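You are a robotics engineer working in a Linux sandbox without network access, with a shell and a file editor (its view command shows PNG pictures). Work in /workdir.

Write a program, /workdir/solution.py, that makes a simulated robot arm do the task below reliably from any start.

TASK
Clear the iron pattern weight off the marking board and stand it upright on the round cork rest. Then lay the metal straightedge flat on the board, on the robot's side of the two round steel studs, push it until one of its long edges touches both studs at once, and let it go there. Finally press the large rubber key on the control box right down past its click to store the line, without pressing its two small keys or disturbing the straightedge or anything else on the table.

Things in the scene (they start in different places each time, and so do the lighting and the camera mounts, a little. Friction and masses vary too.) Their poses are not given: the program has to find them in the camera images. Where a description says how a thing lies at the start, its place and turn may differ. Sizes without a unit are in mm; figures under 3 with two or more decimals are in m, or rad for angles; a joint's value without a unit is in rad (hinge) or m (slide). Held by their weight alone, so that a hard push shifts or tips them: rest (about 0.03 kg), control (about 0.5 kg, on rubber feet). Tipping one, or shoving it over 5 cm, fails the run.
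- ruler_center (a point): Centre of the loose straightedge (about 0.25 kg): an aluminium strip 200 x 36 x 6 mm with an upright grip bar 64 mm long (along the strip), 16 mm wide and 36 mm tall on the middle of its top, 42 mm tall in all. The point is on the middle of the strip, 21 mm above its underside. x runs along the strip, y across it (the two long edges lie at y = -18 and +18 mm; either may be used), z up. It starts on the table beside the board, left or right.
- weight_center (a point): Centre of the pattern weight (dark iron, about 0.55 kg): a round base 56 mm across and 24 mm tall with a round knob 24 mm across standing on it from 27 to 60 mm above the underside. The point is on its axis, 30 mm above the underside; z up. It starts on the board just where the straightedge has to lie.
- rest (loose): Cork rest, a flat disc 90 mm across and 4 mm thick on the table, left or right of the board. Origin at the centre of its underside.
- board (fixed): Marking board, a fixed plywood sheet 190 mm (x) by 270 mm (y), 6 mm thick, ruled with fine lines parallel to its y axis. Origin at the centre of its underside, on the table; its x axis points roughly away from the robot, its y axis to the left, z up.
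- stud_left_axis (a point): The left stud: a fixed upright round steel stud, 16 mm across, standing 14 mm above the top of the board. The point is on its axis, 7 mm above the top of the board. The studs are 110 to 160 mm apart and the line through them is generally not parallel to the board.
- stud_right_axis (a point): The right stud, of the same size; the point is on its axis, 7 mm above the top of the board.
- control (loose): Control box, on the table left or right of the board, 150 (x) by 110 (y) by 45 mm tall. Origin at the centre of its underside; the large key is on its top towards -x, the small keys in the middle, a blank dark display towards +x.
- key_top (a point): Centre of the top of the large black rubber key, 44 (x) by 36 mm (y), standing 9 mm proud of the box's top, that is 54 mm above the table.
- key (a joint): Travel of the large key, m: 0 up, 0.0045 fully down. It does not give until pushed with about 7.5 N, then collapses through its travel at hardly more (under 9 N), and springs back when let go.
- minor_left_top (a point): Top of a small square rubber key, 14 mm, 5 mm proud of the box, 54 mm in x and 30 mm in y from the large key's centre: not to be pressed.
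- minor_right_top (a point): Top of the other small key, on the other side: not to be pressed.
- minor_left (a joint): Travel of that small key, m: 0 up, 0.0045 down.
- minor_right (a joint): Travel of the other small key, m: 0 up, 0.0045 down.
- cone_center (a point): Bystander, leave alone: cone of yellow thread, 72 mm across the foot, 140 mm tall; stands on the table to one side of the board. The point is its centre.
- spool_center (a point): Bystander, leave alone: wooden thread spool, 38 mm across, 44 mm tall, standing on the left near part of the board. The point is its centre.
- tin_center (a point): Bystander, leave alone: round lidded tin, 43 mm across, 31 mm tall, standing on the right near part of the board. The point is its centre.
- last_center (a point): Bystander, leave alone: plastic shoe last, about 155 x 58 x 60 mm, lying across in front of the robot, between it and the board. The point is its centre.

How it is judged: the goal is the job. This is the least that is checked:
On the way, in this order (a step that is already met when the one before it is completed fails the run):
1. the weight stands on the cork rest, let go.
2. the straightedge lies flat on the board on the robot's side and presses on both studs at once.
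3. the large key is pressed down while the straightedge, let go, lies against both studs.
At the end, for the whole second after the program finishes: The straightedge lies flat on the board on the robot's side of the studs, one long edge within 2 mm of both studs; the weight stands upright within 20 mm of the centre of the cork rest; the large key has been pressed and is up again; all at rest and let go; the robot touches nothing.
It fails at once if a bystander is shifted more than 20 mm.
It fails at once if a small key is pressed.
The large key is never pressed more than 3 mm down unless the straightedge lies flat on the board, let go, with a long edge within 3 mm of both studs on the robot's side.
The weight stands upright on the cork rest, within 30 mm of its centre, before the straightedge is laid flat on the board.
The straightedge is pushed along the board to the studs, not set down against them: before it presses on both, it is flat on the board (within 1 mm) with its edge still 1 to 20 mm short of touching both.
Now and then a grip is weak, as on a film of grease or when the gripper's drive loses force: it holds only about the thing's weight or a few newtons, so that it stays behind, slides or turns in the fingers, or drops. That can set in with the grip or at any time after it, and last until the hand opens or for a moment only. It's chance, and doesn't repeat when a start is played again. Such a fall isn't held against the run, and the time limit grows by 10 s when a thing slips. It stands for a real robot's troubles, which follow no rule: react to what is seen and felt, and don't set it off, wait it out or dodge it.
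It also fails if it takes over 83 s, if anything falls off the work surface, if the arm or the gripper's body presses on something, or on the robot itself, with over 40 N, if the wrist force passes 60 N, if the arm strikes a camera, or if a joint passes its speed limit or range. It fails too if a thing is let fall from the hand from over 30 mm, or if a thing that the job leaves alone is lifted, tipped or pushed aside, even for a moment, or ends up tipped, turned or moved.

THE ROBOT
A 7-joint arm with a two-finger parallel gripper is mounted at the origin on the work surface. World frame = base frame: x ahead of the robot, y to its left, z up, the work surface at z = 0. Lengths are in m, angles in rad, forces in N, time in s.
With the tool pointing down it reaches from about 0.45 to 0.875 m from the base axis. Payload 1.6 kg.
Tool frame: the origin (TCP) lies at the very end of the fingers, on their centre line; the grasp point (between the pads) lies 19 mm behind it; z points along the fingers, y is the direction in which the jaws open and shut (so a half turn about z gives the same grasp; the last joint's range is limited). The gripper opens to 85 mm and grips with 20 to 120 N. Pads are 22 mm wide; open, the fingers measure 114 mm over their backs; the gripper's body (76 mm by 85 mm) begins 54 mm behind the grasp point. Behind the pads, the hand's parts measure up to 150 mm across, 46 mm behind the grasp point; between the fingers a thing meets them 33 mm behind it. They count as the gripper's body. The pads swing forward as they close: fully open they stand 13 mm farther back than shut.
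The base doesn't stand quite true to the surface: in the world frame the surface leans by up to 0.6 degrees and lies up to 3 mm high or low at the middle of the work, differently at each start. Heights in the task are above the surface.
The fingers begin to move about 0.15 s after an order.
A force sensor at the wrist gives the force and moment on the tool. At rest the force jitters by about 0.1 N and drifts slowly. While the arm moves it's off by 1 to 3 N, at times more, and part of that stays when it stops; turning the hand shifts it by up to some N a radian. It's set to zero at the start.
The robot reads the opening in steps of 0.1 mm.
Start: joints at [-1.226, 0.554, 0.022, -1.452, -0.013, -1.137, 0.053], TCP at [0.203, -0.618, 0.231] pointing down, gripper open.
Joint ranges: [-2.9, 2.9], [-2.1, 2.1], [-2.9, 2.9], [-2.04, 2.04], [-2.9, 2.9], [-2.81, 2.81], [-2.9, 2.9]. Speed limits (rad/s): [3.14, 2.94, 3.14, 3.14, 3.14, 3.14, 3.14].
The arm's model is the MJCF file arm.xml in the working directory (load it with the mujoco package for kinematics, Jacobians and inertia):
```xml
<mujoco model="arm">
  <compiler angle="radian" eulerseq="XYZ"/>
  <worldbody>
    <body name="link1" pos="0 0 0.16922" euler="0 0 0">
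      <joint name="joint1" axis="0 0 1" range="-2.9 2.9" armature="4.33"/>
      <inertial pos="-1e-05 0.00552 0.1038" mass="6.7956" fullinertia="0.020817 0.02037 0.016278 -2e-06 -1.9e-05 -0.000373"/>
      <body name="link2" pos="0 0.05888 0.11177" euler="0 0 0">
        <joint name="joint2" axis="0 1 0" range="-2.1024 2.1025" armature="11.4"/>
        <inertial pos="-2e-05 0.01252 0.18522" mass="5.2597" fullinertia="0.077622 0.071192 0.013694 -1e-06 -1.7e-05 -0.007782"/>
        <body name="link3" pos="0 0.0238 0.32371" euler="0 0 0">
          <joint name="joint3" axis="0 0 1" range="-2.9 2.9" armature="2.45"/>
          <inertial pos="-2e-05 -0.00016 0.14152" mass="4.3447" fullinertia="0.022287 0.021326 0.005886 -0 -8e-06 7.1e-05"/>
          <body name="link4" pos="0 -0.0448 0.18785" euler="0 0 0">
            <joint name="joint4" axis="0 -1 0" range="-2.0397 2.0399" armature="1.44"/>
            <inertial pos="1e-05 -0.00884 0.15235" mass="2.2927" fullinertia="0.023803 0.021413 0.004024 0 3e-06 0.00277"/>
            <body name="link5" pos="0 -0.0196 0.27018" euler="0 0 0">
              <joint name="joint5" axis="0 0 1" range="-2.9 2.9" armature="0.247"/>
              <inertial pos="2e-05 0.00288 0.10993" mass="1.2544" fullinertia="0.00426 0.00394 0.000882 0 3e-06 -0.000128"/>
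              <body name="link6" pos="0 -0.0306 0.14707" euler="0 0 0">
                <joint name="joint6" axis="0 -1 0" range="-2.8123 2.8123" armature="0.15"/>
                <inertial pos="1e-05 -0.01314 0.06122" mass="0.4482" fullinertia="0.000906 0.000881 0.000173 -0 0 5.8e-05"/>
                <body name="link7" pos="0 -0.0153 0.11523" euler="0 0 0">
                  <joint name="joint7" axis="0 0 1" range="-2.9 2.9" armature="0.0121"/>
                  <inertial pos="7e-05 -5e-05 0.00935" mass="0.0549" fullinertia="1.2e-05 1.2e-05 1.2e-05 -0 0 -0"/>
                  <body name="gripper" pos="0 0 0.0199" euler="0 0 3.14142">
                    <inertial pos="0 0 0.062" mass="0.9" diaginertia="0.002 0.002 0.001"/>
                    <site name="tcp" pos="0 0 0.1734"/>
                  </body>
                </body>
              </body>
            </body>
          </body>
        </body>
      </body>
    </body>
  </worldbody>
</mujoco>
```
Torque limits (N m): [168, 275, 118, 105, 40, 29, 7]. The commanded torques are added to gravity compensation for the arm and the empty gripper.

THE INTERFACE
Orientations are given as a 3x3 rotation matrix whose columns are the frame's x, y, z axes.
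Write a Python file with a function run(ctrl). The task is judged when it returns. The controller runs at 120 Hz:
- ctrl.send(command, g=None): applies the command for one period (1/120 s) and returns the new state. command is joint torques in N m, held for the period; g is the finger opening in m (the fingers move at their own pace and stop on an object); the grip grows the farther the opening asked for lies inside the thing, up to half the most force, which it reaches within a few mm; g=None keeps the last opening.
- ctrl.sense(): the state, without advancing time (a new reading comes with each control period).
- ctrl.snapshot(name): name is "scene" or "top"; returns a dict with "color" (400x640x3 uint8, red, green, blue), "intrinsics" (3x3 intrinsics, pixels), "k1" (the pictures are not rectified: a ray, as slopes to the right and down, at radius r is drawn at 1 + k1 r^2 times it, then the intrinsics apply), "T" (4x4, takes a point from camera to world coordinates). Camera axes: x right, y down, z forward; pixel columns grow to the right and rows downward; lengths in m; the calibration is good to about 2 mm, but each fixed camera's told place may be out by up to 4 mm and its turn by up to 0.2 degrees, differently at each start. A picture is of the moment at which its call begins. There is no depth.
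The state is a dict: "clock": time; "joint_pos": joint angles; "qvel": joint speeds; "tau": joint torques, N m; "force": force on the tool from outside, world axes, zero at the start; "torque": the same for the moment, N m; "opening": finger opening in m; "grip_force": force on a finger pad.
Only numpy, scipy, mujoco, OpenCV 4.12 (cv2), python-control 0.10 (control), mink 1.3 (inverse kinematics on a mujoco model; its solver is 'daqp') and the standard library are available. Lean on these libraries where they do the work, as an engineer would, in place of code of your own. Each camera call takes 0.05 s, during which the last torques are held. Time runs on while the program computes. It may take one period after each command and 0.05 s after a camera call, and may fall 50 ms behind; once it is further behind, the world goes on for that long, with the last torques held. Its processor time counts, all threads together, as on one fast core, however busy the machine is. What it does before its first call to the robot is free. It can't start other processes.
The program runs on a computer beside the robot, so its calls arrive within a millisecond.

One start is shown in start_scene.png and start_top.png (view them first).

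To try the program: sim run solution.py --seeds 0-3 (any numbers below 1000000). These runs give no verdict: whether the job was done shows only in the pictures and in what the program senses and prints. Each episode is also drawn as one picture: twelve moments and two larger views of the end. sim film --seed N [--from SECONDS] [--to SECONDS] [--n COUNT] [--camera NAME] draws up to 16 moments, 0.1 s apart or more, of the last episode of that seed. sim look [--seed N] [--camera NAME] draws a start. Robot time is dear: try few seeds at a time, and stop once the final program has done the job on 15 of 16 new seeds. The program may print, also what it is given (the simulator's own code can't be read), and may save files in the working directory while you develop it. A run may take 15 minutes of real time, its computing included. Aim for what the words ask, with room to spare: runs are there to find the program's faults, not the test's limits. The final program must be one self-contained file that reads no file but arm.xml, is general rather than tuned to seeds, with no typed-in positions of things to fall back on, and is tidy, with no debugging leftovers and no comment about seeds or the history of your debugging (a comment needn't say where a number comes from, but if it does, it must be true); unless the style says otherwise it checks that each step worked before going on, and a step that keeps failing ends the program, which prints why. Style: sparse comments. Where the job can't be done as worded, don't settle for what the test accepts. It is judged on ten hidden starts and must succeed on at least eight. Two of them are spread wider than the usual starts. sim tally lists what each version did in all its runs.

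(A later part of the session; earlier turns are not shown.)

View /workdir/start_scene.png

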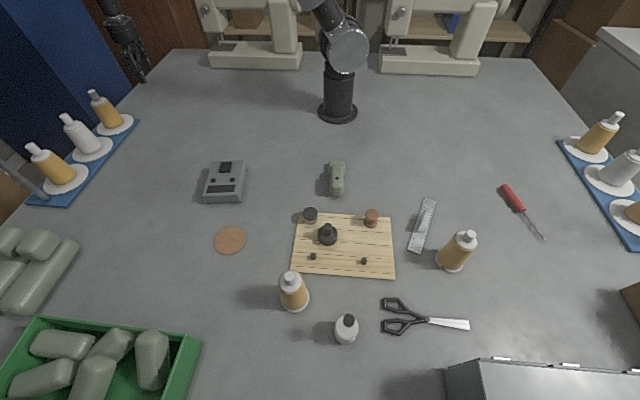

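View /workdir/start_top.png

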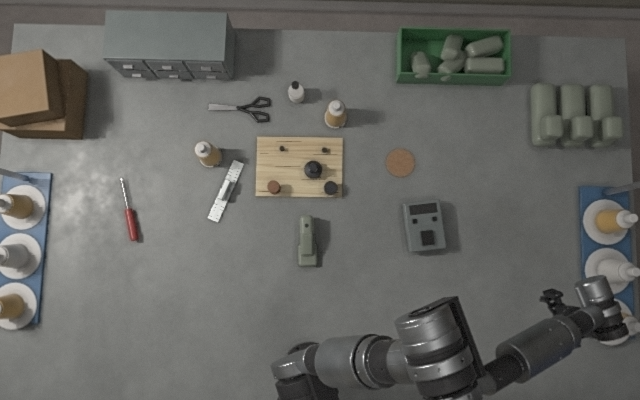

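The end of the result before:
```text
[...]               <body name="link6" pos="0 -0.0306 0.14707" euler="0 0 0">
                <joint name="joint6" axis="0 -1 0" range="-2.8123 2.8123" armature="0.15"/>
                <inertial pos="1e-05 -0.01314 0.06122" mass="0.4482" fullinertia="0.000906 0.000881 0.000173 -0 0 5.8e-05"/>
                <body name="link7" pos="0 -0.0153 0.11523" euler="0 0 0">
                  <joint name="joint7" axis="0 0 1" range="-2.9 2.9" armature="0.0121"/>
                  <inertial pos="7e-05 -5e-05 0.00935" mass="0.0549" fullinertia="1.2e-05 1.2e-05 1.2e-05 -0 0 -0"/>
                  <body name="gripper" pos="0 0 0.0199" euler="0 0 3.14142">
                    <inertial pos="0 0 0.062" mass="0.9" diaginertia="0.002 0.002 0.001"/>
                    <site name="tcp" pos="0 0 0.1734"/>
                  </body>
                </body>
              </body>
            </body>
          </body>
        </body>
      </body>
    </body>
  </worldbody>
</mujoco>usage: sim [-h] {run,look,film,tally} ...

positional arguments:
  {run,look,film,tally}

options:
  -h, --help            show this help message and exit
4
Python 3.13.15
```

```bash
cd /workdir; for c in run look film tally; do sim $c --help; done; ls pics; sim look --seed 1; sim look --seed 1 --camera top; ls -la pics; pip list 2>/dev/null
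```

```text
usage: sim run [-h] [--seeds SEEDS] [--film] program

positional arguments:
  program

options:
  -h, --help     show this help message and exit
  --seeds SEEDS
  --film
usage: sim look [-h] [--seed SEED] [--camera CAMERA]

options:
  -h, --help       show this help message and exit
  --seed SEED
  --camera CAMERA
usage: sim film [-h] [--seed SEED] [--from START] [--to STOP] [--n N]
                [--camera CAMERA]

options:
  -h, --help       show this help message and exit
  --seed SEED
  --from START
  --to STOP
  --n N
  --camera CAMERA
usage: sim tally [-h] [program]

positional arguments:
  program

options:
  -h, --help  show this help message and exit
picture: /workdir/pics/look_1.png
picture: /workdir/pics/look_2.png
total 680
drwxr-xr-x 2 agent agent   4096 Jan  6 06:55 .
drwxr-xr-x 3 agent agent   4096 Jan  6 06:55 ..
-rw-r--r-- 1 agent agent 361220 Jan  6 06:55 look_1.png
-rw-r--r-- 1 agent agent 322744 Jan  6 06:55 look_2.png
```

View /workdir/pics/look_1.png

View /workdir/pics/look_2.png

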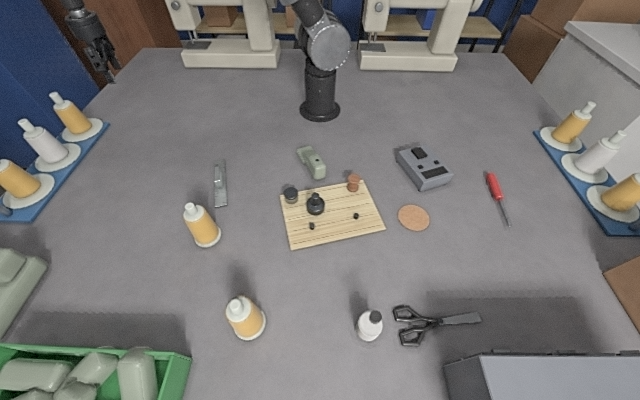

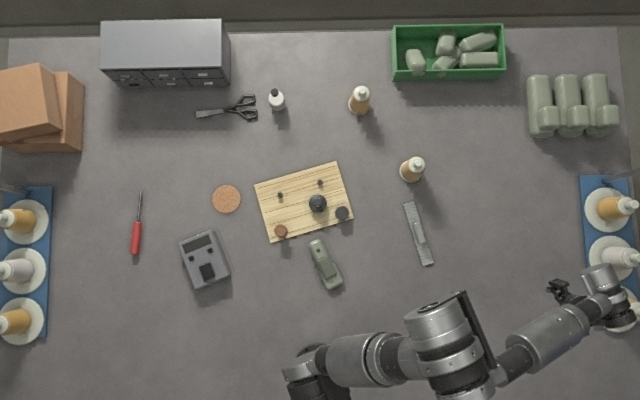

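```bash
cd /workdir; mkdir -p data dev; cat > dev/grab.py <<'E'
import numpy as np, pickle, glob
def run(ctrl):
    d={'s':ctrl.sense()}
    for n in('top','scene'):
        d[n]=[ctrl.snapshot(n) for _ in range(3)]
    k=len(glob.glob('/workdir/data/g*.pkl'))
    pickle.dump(d,open(f'/workdir/data/g{k:03d}.pkl','wb'))
    print(k, ctrl.sense())
    if k==0:
        for n in('top','scene'): print({a:b for a,b in d[n][0].items() if a!='color'})
E
time sim run dev/grab.py --seeds 0-3; ls data pics
```

```text
seed 0: ran (1.6 s)
  peaks (forces smoothed over 0.04 s; joint_speed as a share of its limit): {'wrist_N': 0.03, 'joint_speed': 0.0}
  printed:
    3 {'clock': 0.3, 'joint_pos': array([-1.22579272,  0.55436818,  0.02246554, -1.45252501, -0.01292349,
           -1.13657084,  0.05279904]), 'qvel': array([ 0.00011037, -0.000498  ,  0.00026743,  0.00032583, -0.00015675,
            0.0001639 , -0.00115148]), 'tau': array([-1.32680226e-01, -4.09514880e+01, -1.63326032e+00,  1.26144200e+01,
           -5.73591321e-01, -3.72895998e-04,  1.35190071e-02]), 'force': array([-0.10471529,  0.00301514, -0.07952458]), 'torque': array([-0.00344449,  0.01257202, -0.00419401]), 'grip_force': 0.0, 'opening': 0.08544}
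seed 1: ran (1.6 s)
  peaks (forces smoothed over 0.04 s; joint_speed as a share of its limit): {'wrist_N': 0.02, 'joint_speed': 0.0}
  printed:
    0 {'clock': 0.3, 'joint_pos': array([-1.22581586,  0.55436937,  0.02246074, -1.45252426, -0.01292575,
           -1.13656967,  0.05279953]), 'qvel': array([ 0.00060945,  0.00148574,  0.00130156,  0.00146288, -0.00188808,
            0.00055264, -0.00181498]), 'tau': array([ 3.20649894e-01, -4.10462377e+01, -1.53150940e+00,  1.25546668e+01,
           -5.46772560e-01,  2.58698153e-02, -2.26415235e-02]), 'force': array([-0.13388736, -0.10761128,  0.0143076 ]), 'torque': array([-0.00510777, -0.00664102,  0.01019425]), 'grip_force': 0.0, 'opening': 0.08544}
    {'intrinsics': array([[527.83406165,   0.        , 321.38800909],
           [  0.        , 527.83406165, 192.49141375],
           [  0.        ,   0.        ,   1.        ]]), 'k1': -0.007484178424943644, 'T': array([[-2.01158717e-02, -9.91879269e-01,  1.25582115e-01,
             3.32318339e-01],
           [-9.99794355e-01,  2.02792159e-02,  2.22866292e-05,
            -7.89875918e-03],
           [-2.56881247e-03, -1.25555842e-01, -9.92083228e-01,
             1.63910282e+00],
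           [ 0.00000000e+00,  0.00000000e+00,  0.00000000e+00,
             1.00000000e+00]])}
    {'intrinsics': array([[265.40896432,   0.        , 316.91681738],
           [  0.        , 265.40896432, 199.47867894],
           [  0.        ,   0.        ,   1.        ]]), 'k1': -0.01961256334769259, 'T': array([[-0.02504136,  0.787365  , -0.61597832,  0.97070588],
           [ 0.99967006,  0.02324698, -0.01092447,  0.01081522],
           [ 0.00571809, -0.61604865, -0.78768735,  0.63454693],
           [ 0.        ,  0.        ,  0.        ,  1.        ]])}
seed 2: ran (1.6 s)
  peaks (forces smoothed over 0.04 s; joint_speed as a share of its limit): {'wrist_N': 0.03, 'joint_speed': 0.0}
  printed:
    2 {'clock': 0.3, 'joint_pos': array([-1.22579019,  0.55436769,  0.02246626, -1.45252652, -0.0129206 ,
           -1.13657169,  0.05280114]), 'qvel': array([-0.00048926, -0.00051394, -0.00082687, -0.00070964, -0.00092203,
            0.00047865,  0.00366225]), 'tau': array([-2.84982635e-01, -4.08811409e+01, -1.70461944e+00,  1.25768040e+01,
           -4.62565055e-01, -1.14150422e-02,  6.65526124e-02]), 'force': array([ 0.07718415, -0.14697879, -0.02154243]), 'torque': array([-0.00104118, -0.00215513,  0.00756863]), 'grip_force': 0.0, 'opening': 0.08544}
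seed 3: ran (1.6 s)
  peaks (forces smoothed over 0.04 s; joint_speed as a share of its limit): {'wrist_N': 0.02, 'joint_speed': 0.0}
  printed:
    1 {'clock': 0.3, 'joint_pos': array([-1.2257819 ,  0.55437111,  0.02246788, -1.45252487, -0.01292076,
           -1.1365717 ,  0.05280088]), 'qvel': array([-0.00125076,  0.00029702,  0.00065003, -0.00085731, -0.00126857,
           -0.00152544,  0.00029355]), 'tau': array([-4.10046989e-01, -4.12241890e+01, -1.93531695e+00,  1.25546309e+01,
           -5.41969158e-01, -1.91624342e-02,  1.91210216e-03]), 'force': array([-0.04788385,  0.05933384, -0.04321998]), 'torque': array([-0.00155166, -0.01334188,  0.01003464]), 'grip_force': 0.0, 'opening': 0.08544}
4 run
data:
g000.pkl
g001.pkl
g002.pkl
g003.pkl

pics:
look_1.png
look_2.png

real	0m3.537s
user	0m0.020s
sys	0m0.004s
```

```bash
cd /workdir; mv data/g003.pkl data/s000.pkl; mv data/g000.pkl data/s001.pkl; mv data/g002.pkl data/s002.pkl; mv data/g001.pkl data/s003.pkl
cat > dev/grab.py <<'E'
import numpy as np, pickle
def run(ctrl):
    d={'s':ctrl.sense()}
    for n in('top','scene'):
        d[n]=[ctrl.snapshot(n) for _ in range(3)]
    pickle.dump(d,open(f'/workdir/data/new.pkl','wb'))
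E
for s in $(seq 4 19); do sim run dev/grab.py --seeds $s >/dev/null; mv data/new.pkl data/s$(printf %03d $s).pkl; done
cat > dev/ortho.py <<'E'
import numpy as np, cv2, pickle, sys, glob
def proj(c,P):
    T=c['T'];p=(P-T[:3,3])@T[:3,:3];s=p[...,:2]/p[...,2:];s=s*(1+c['k1']*(s**2).sum(-1,keepdims=True));K=c['intrinsics'];return s*K[0,0]+K[:2,2]
def ortho(cs,z=0,res=.001,x=(.28,.9),y=(-.5,.5)):
    im=np.mean([c['color'] for c in cs],0).astype(np.float32)
    X,Y=np.meshgrid(np.arange(x[1],x[0],-res),np.arange(y[1],y[0],-res),indexing='ij')
    uv=proj(cs[0],np.stack([X,Y,X*0+z],-1)).astype(np.float32)
    return cv2.remap(im,uv[...,0],uv[...,1],cv2.INTER_CUBIC).clip(0,255).astype(np.uint8)[...,::-1]
if __name__=='__main__':
    fs=sorted(glob.glob('data/s*.pkl'))
    for k in range(0,len(fs),4):
        rows=[]
        for f in fs[k:k+4]:
            d=pickle.load(open(f,'rb'));print(f,d['top'][0]['T'][:3,3].round(3),d['scene'][0]['T'][:3,3].round(3),d['top'][0]['intrinsics'][0,0].round(),d['scene'][0]['intrinsics'][0,0].round())
            rows.append(np.hstack([ortho(d[n],x=(.3,.82)) for n in('top','scene')]))
        cv2.imwrite(f'pics/o{k//4}.png',np.vstack(rows))
E
python dev/ortho.py
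```

View /workdir/pics/o0.png

```text
data/s000.pkl [ 0.334 -0.028  1.618] [0.964 0.029 0.678] 528.0 265.0
data/s001.pkl [ 0.332 -0.008  1.639] [0.971 0.011 0.635] 528.0 265.0
data/s002.pkl [ 0.326 -0.002  1.64 ] [0.982 0.032 0.663] 528.0 265.0
data/s003.pkl [ 0.325 -0.013  1.638] [0.975 0.019 0.666] 528.0 265.0
data/s004.pkl [ 0.329 -0.019  1.646] [0.984 0.048 0.662] 528.0 265.0
data/s005.pkl [ 0.328 -0.01   1.628] [0.969 0.013 0.661] 528.0 265.0
data/s006.pkl [ 0.367 -0.026  1.633] [0.969 0.024 0.667] 528.0 265.0
data/s007.pkl [ 0.308 -0.03   1.621] [0.955 0.008 0.641] 528.0 265.0
data/s008.pkl [0.355 0.003 1.632] [0.998 0.031 0.635] 528.0 265.0
data/s009.pkl [ 0.338 -0.004  1.642] [0.977 0.041 0.645] 528.0 265.0
data/s010.pkl [ 0.366 -0.023  1.65 ] [0.971 0.033 0.658] 528.0 265.0
data/s011.pkl [ 0.319 -0.011  1.644] [0.956 0.051 0.66 ] 528.0 265.0
data/s012.pkl [0.328 0.006 1.631] [0.966 0.04  0.676] 528.0 265.0
data/s013.pkl [ 0.362 -0.016  1.644] [0.992 0.03  0.663] 528.0 265.0
data/s014.pkl [ 0.342 -0.004  1.633] [0.98  0.023 0.657] 528.0 265.0
data/s015.pkl [ 0.321 -0.017  1.639] [0.965 0.002 0.647] 528.0 265.0
data/s016.pkl [ 0.333 -0.024  1.642] [0.988 0.03  0.652] 528.0 265.0
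data/s017.pkl [ 0.353 -0.01   1.628] [0.974 0.01  0.663] 528.0 265.0
data/s018.pkl [ 0.324 -0.028  1.642] [0.97  0.034 0.649] 528.0 265.0
data/s019.pkl [ 0.341 -0.025  1.636] [0.989 0.021 0.655] 528.0 265.0
```

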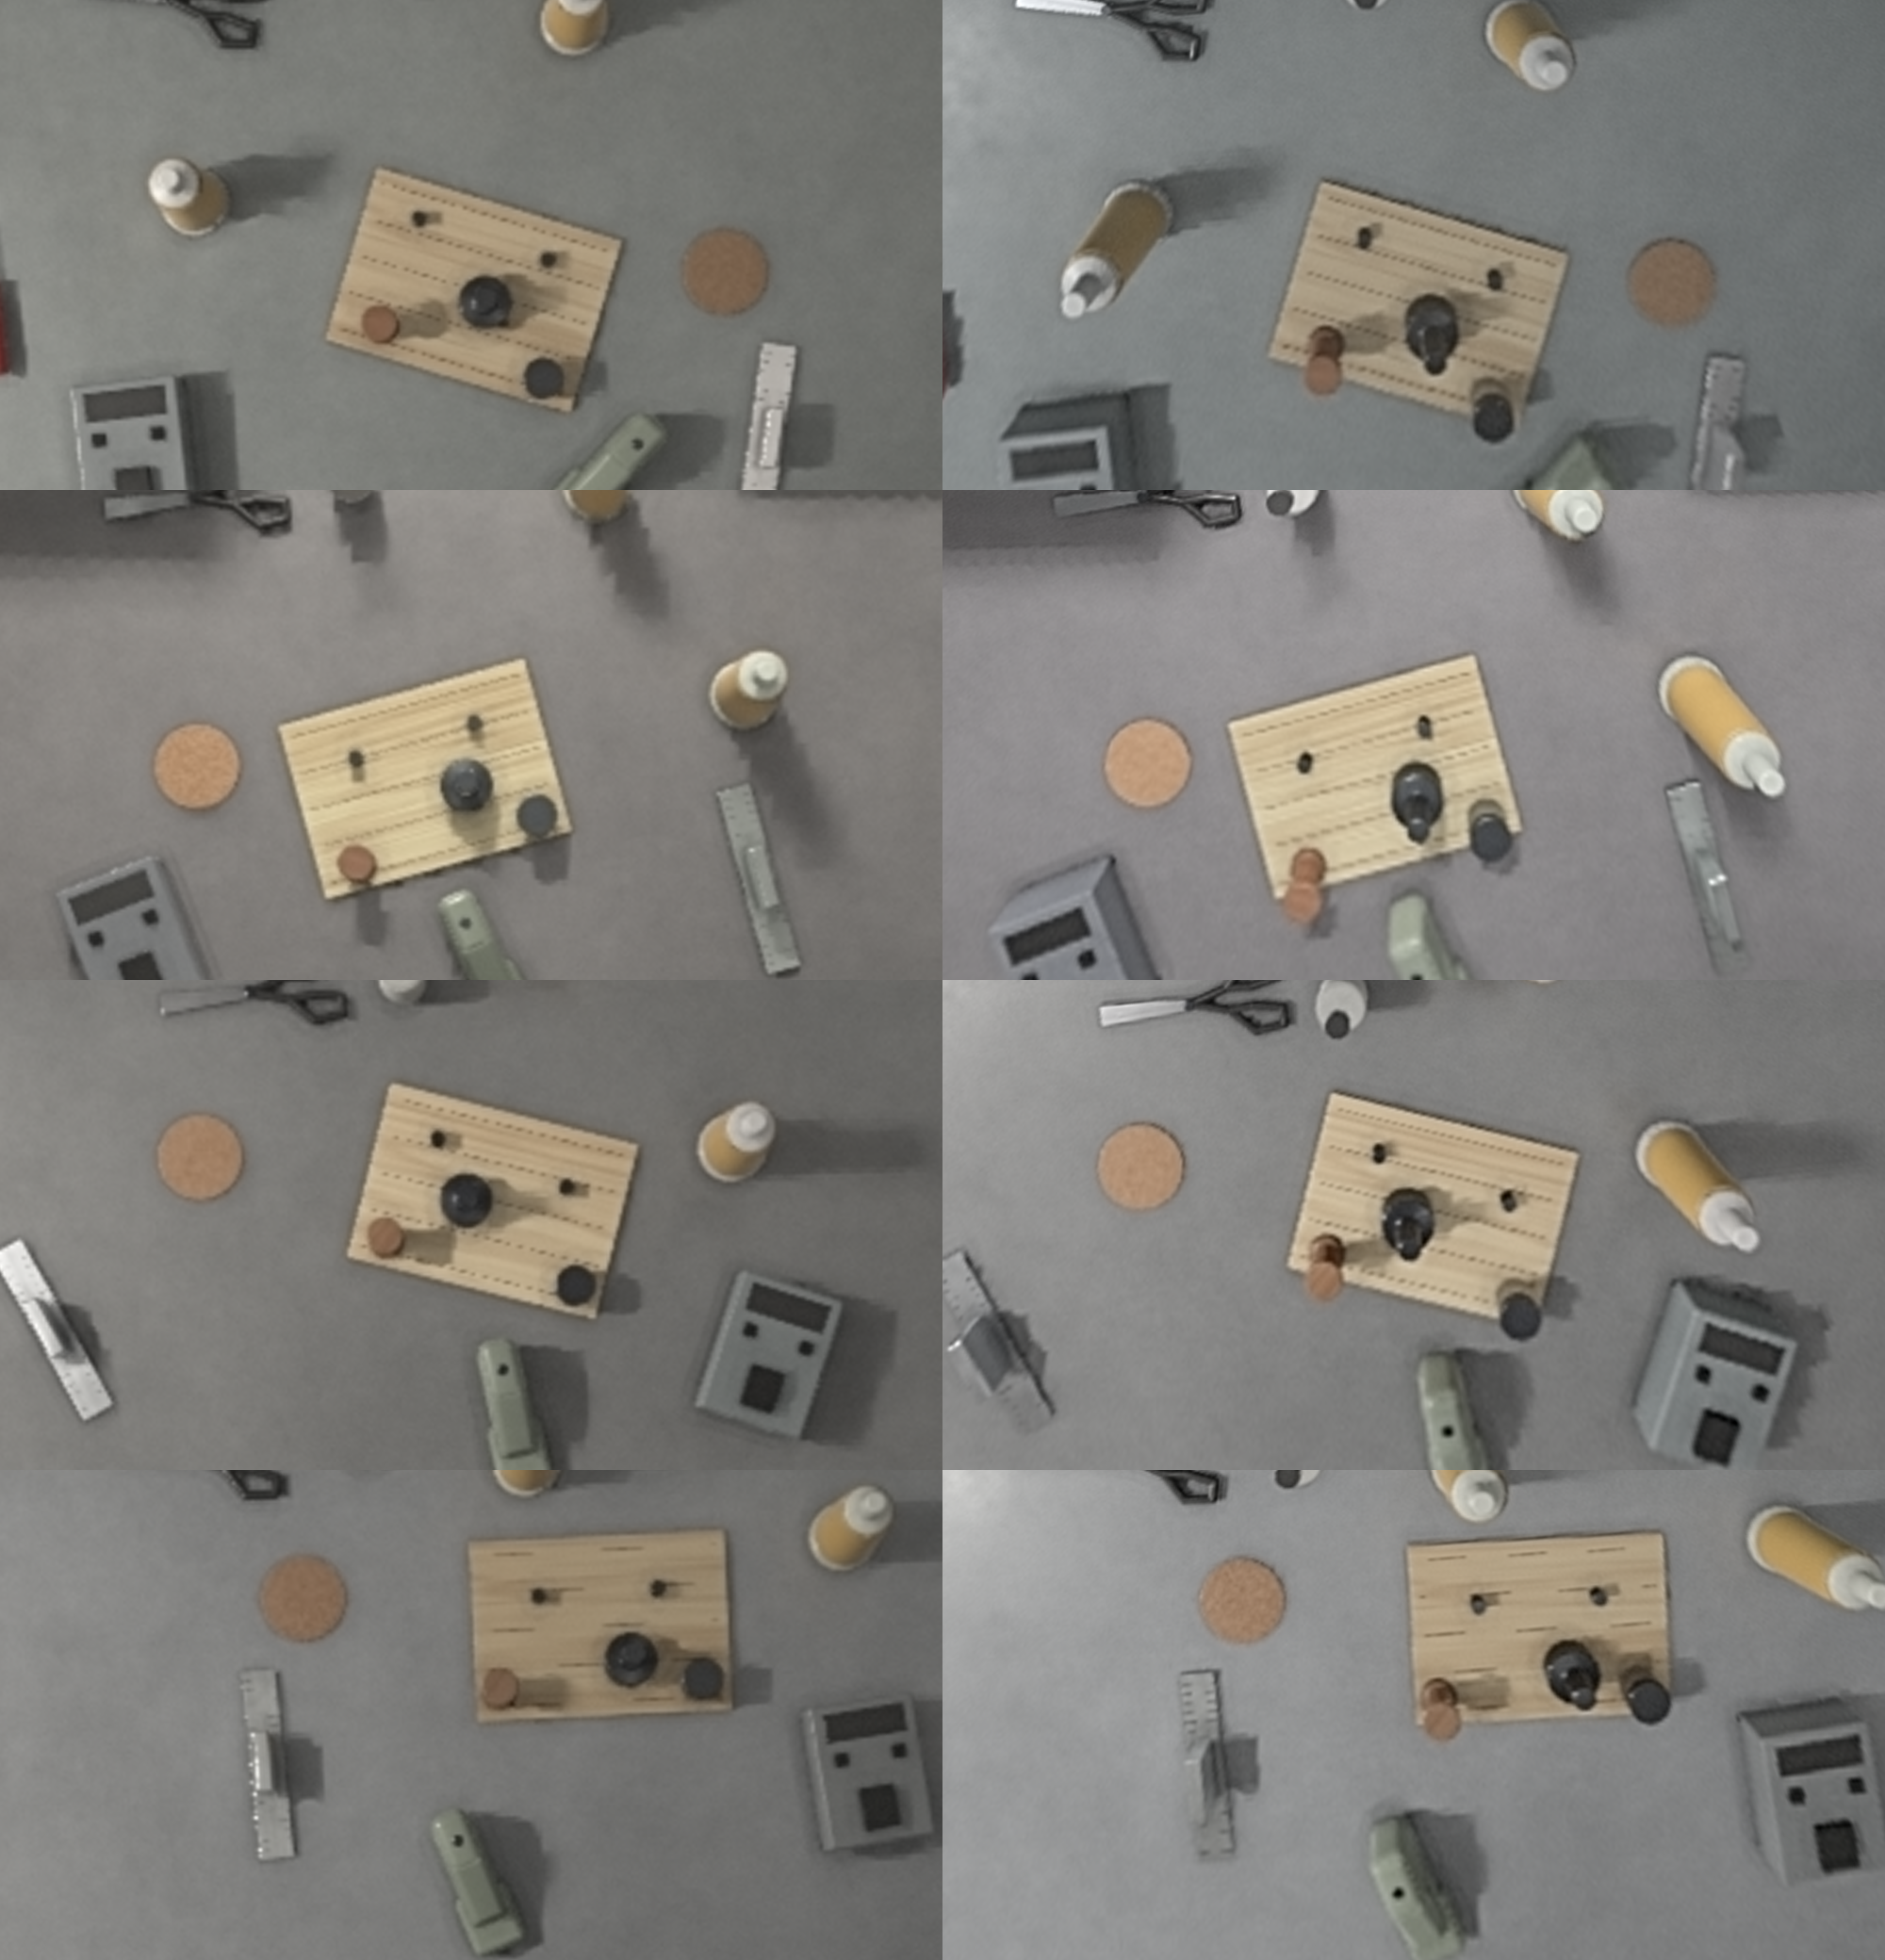

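```bash
cd /workdir; cat > dev/o2.py <<'E'
from ortho import *
fs=sorted(glob.glob('data/s*.pkl'))
for n in('top','scene'):
    ims=[ortho(pickle.load(open(f,'rb'))[n],res=.0025,x=(.1,.9),y=(-.6,.6)) for f in fs]
    cv2.imwrite(f'pics/all_{n}.png',np.vstack([np.hstack(ims[i:i+4]) for i in range(0,20,4)]))
E
python dev/o2.py
```

View /workdir/pics/all_top.png

View /workdir/pics/all_scene.png

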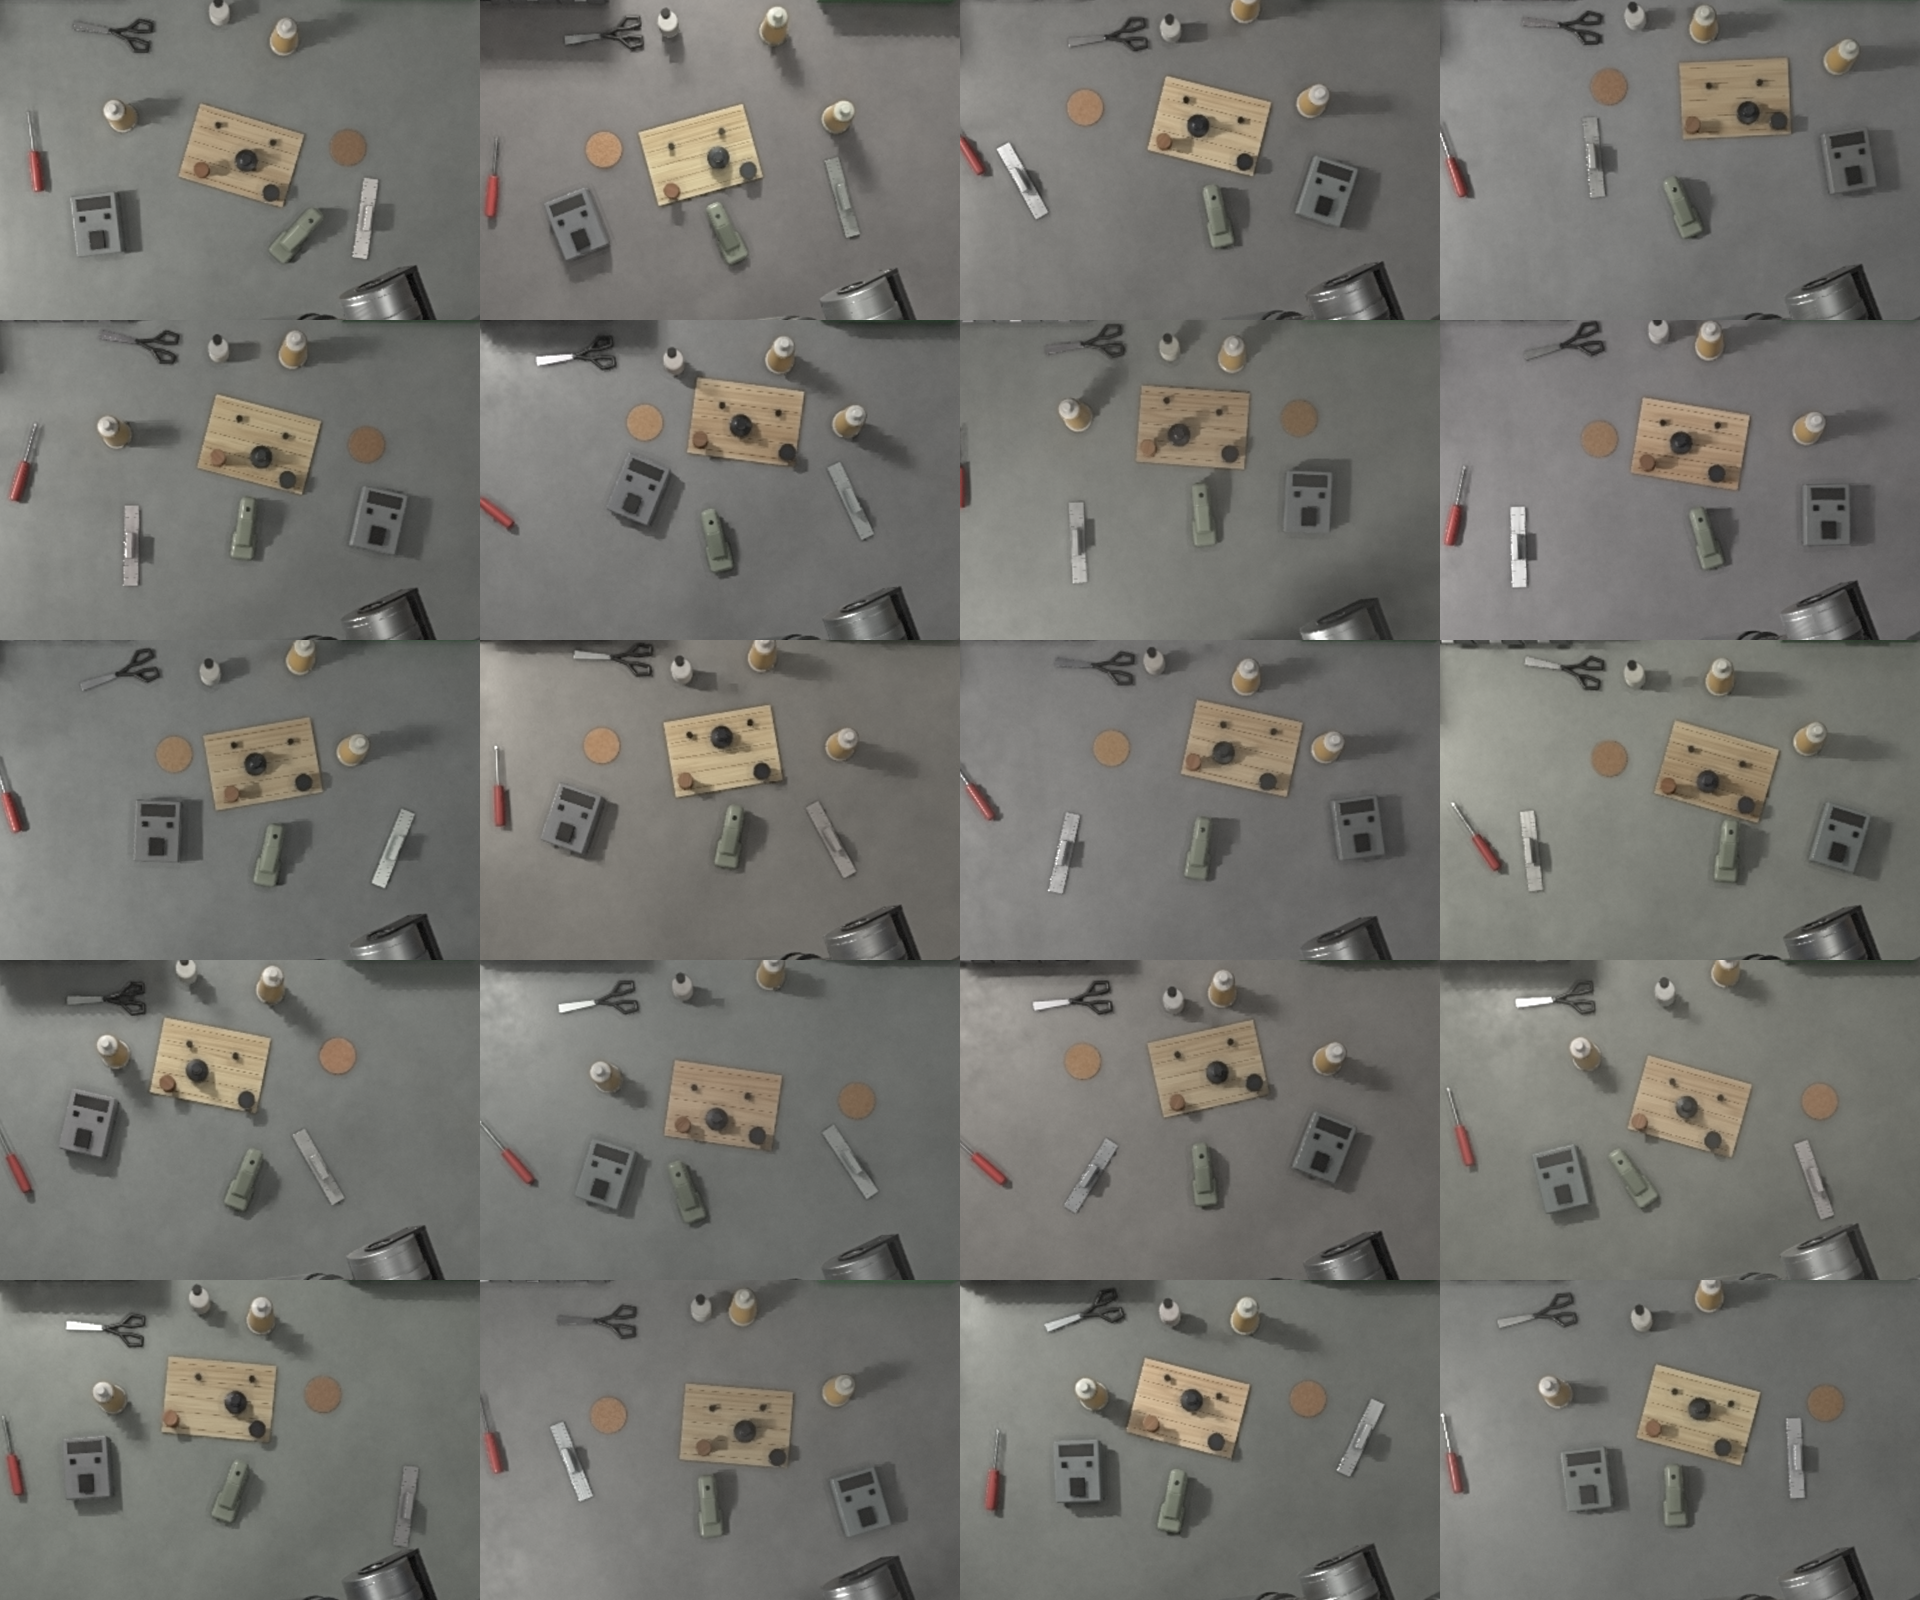

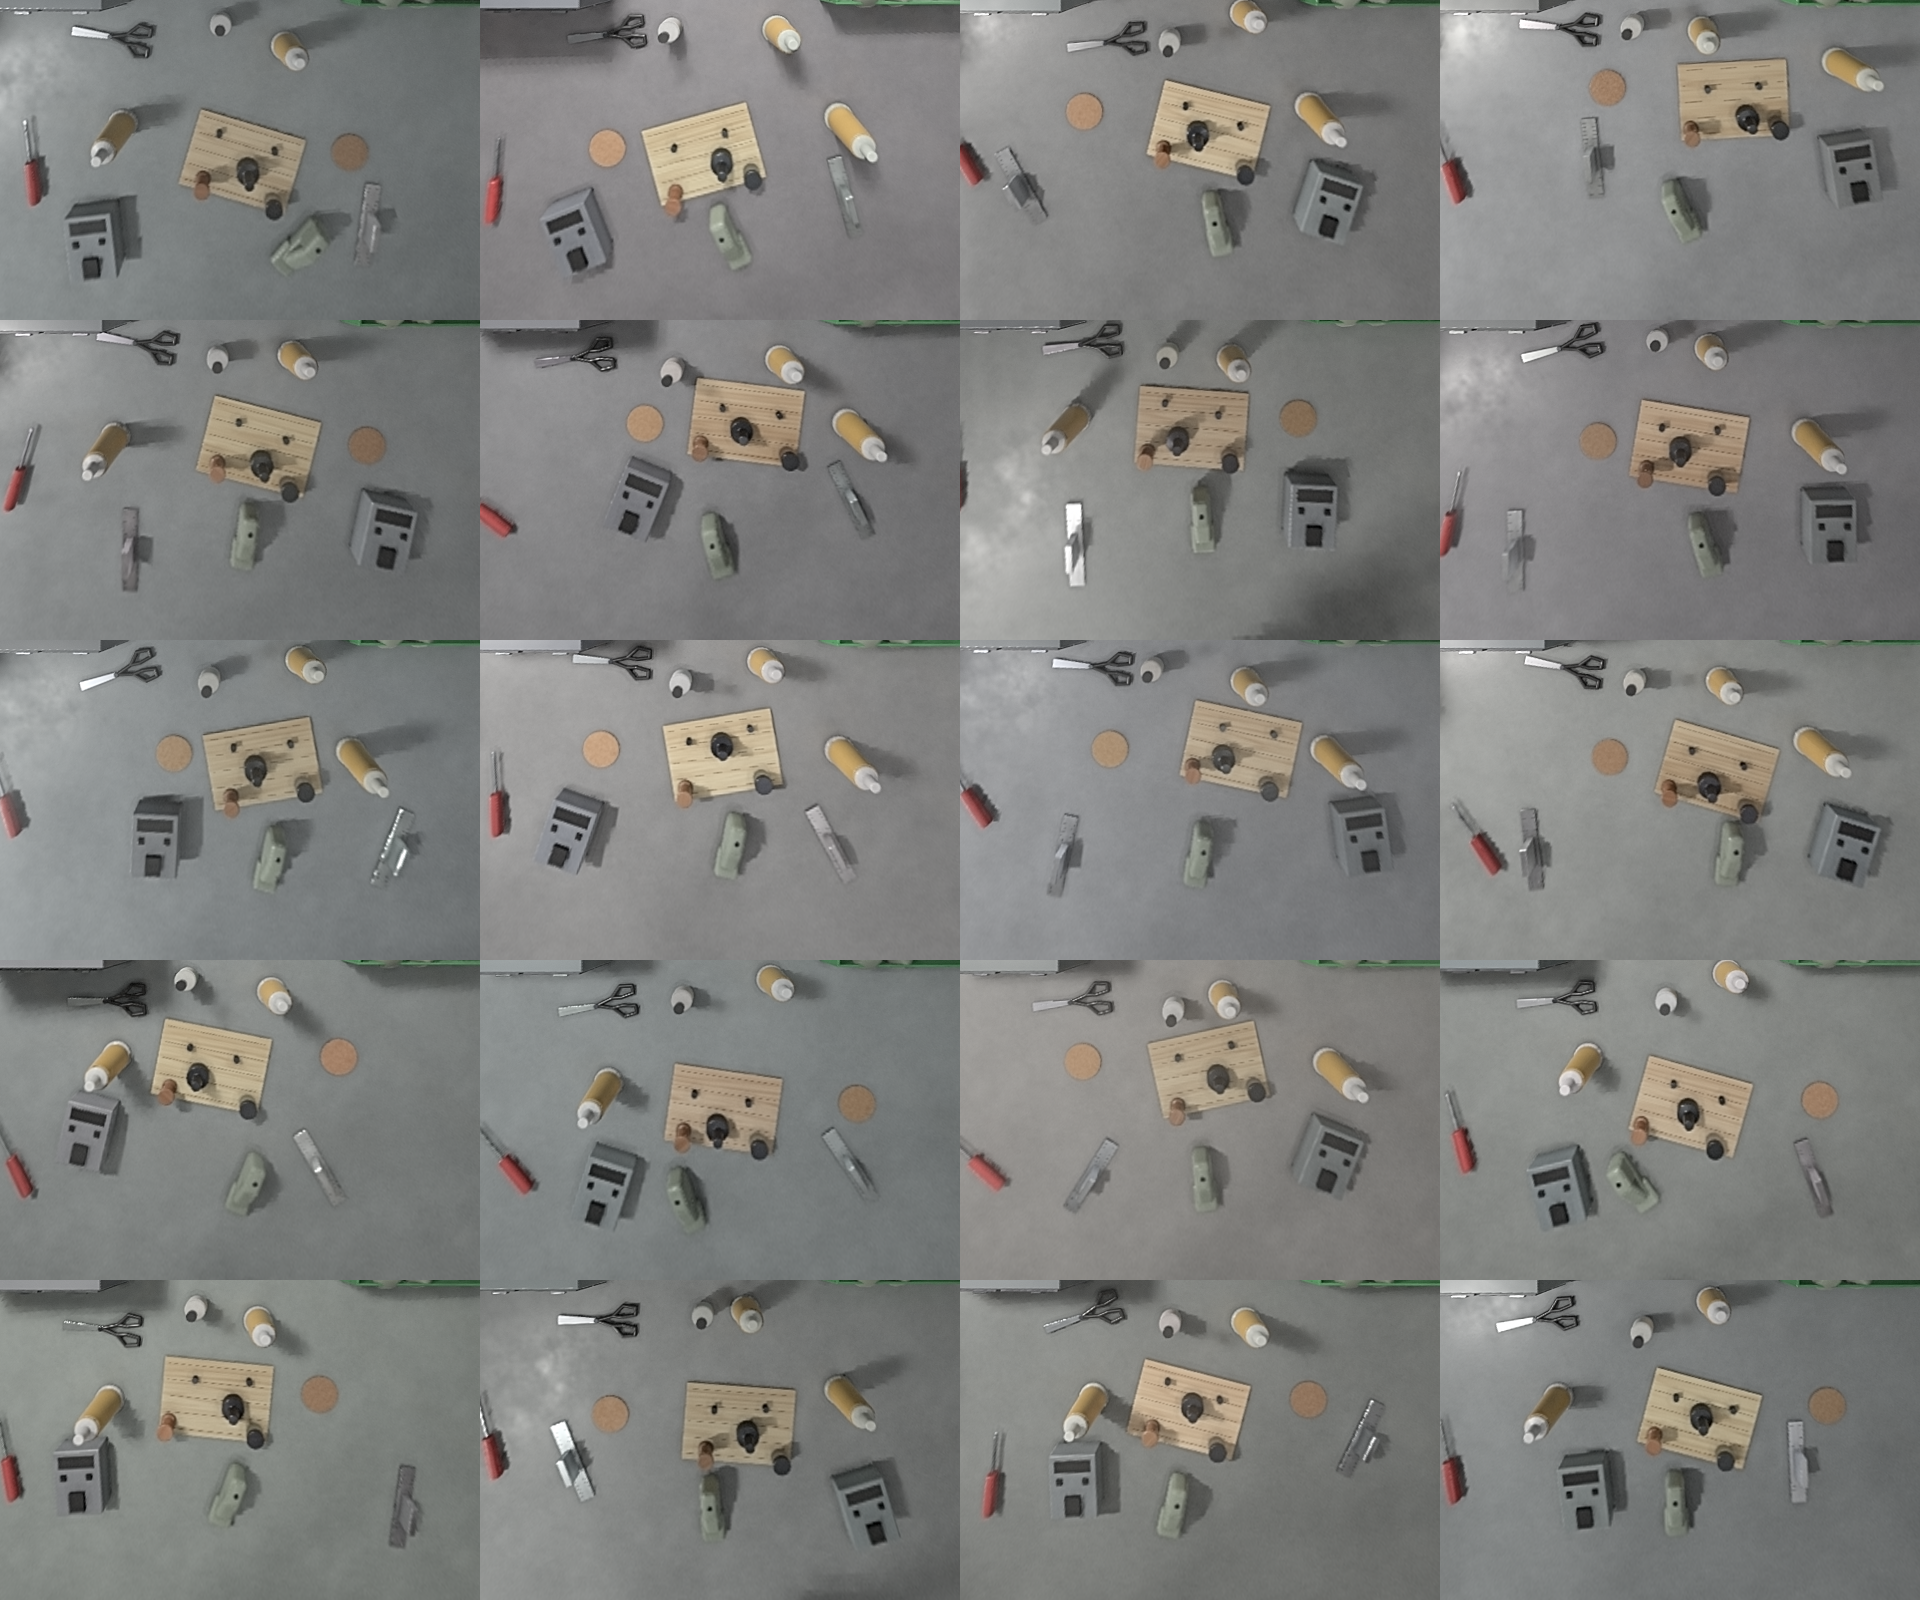

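```bash
cd /workdir; cat > dev/o3.py <<'E'
from ortho import *
fs=sorted(glob.glob('data/s*.pkl'))
def c(i,px,py): return .9-(py-320*(i//4))*.0025,.6-(px-480*(i%4))*.0025
items=[(9,832,840),(16,406,1505),(13,850,1162),(15,1813,1180),(6,1077,542),(10,1240,748),(13,722,1105),(9,722,750),(15,1690,1107),(6,1192,427)]
rows=[]
for k in (0,5):
  for n in('top','scene'):
    r=[]
    for i,px,py in items[k:k+5]:
        x,y=c(i,px,py);r.append(ortho(pickle.load(open(fs[i],'rb'))[n],res=.0008,x=(x-.15,x+.15),y=(y-.15,y+.15))[:375,:375])
    rows.append(np.hstack(r))
cv2.imwrite('pics/z.png',np.vstack(rows))
d=pickle.load(open(fs[9],'rb'))
for n in('top','scene'):
    a=np.array([c['color'] for c in d[n]],float);print(a.std(0,ddof=1).mean(),a.mean((1,2,3)))
a=cv2.resize(d['scene'][0]['color'][0:110,40:180,::-1],None,fx=6,fy=6,interpolation=cv2.INTER_CUBIC);b=cv2.resize(d['top'][0]['color'][250:360,500:640,::-1],None,fx=6,fy=6,interpolation=cv2.INTER_CUBIC)
cv2.imwrite('pics/z2.png',np.hstack([a,b]))
E
python dev/o3.py
```

View /workdir/pics/z.png

View /workdir/pics/z2.png

```text
1.3665582339902365 [106.38465625 106.38364583 106.37963411]
1.9353862456931705 [122.89260026 122.89089323 122.89494401]
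```

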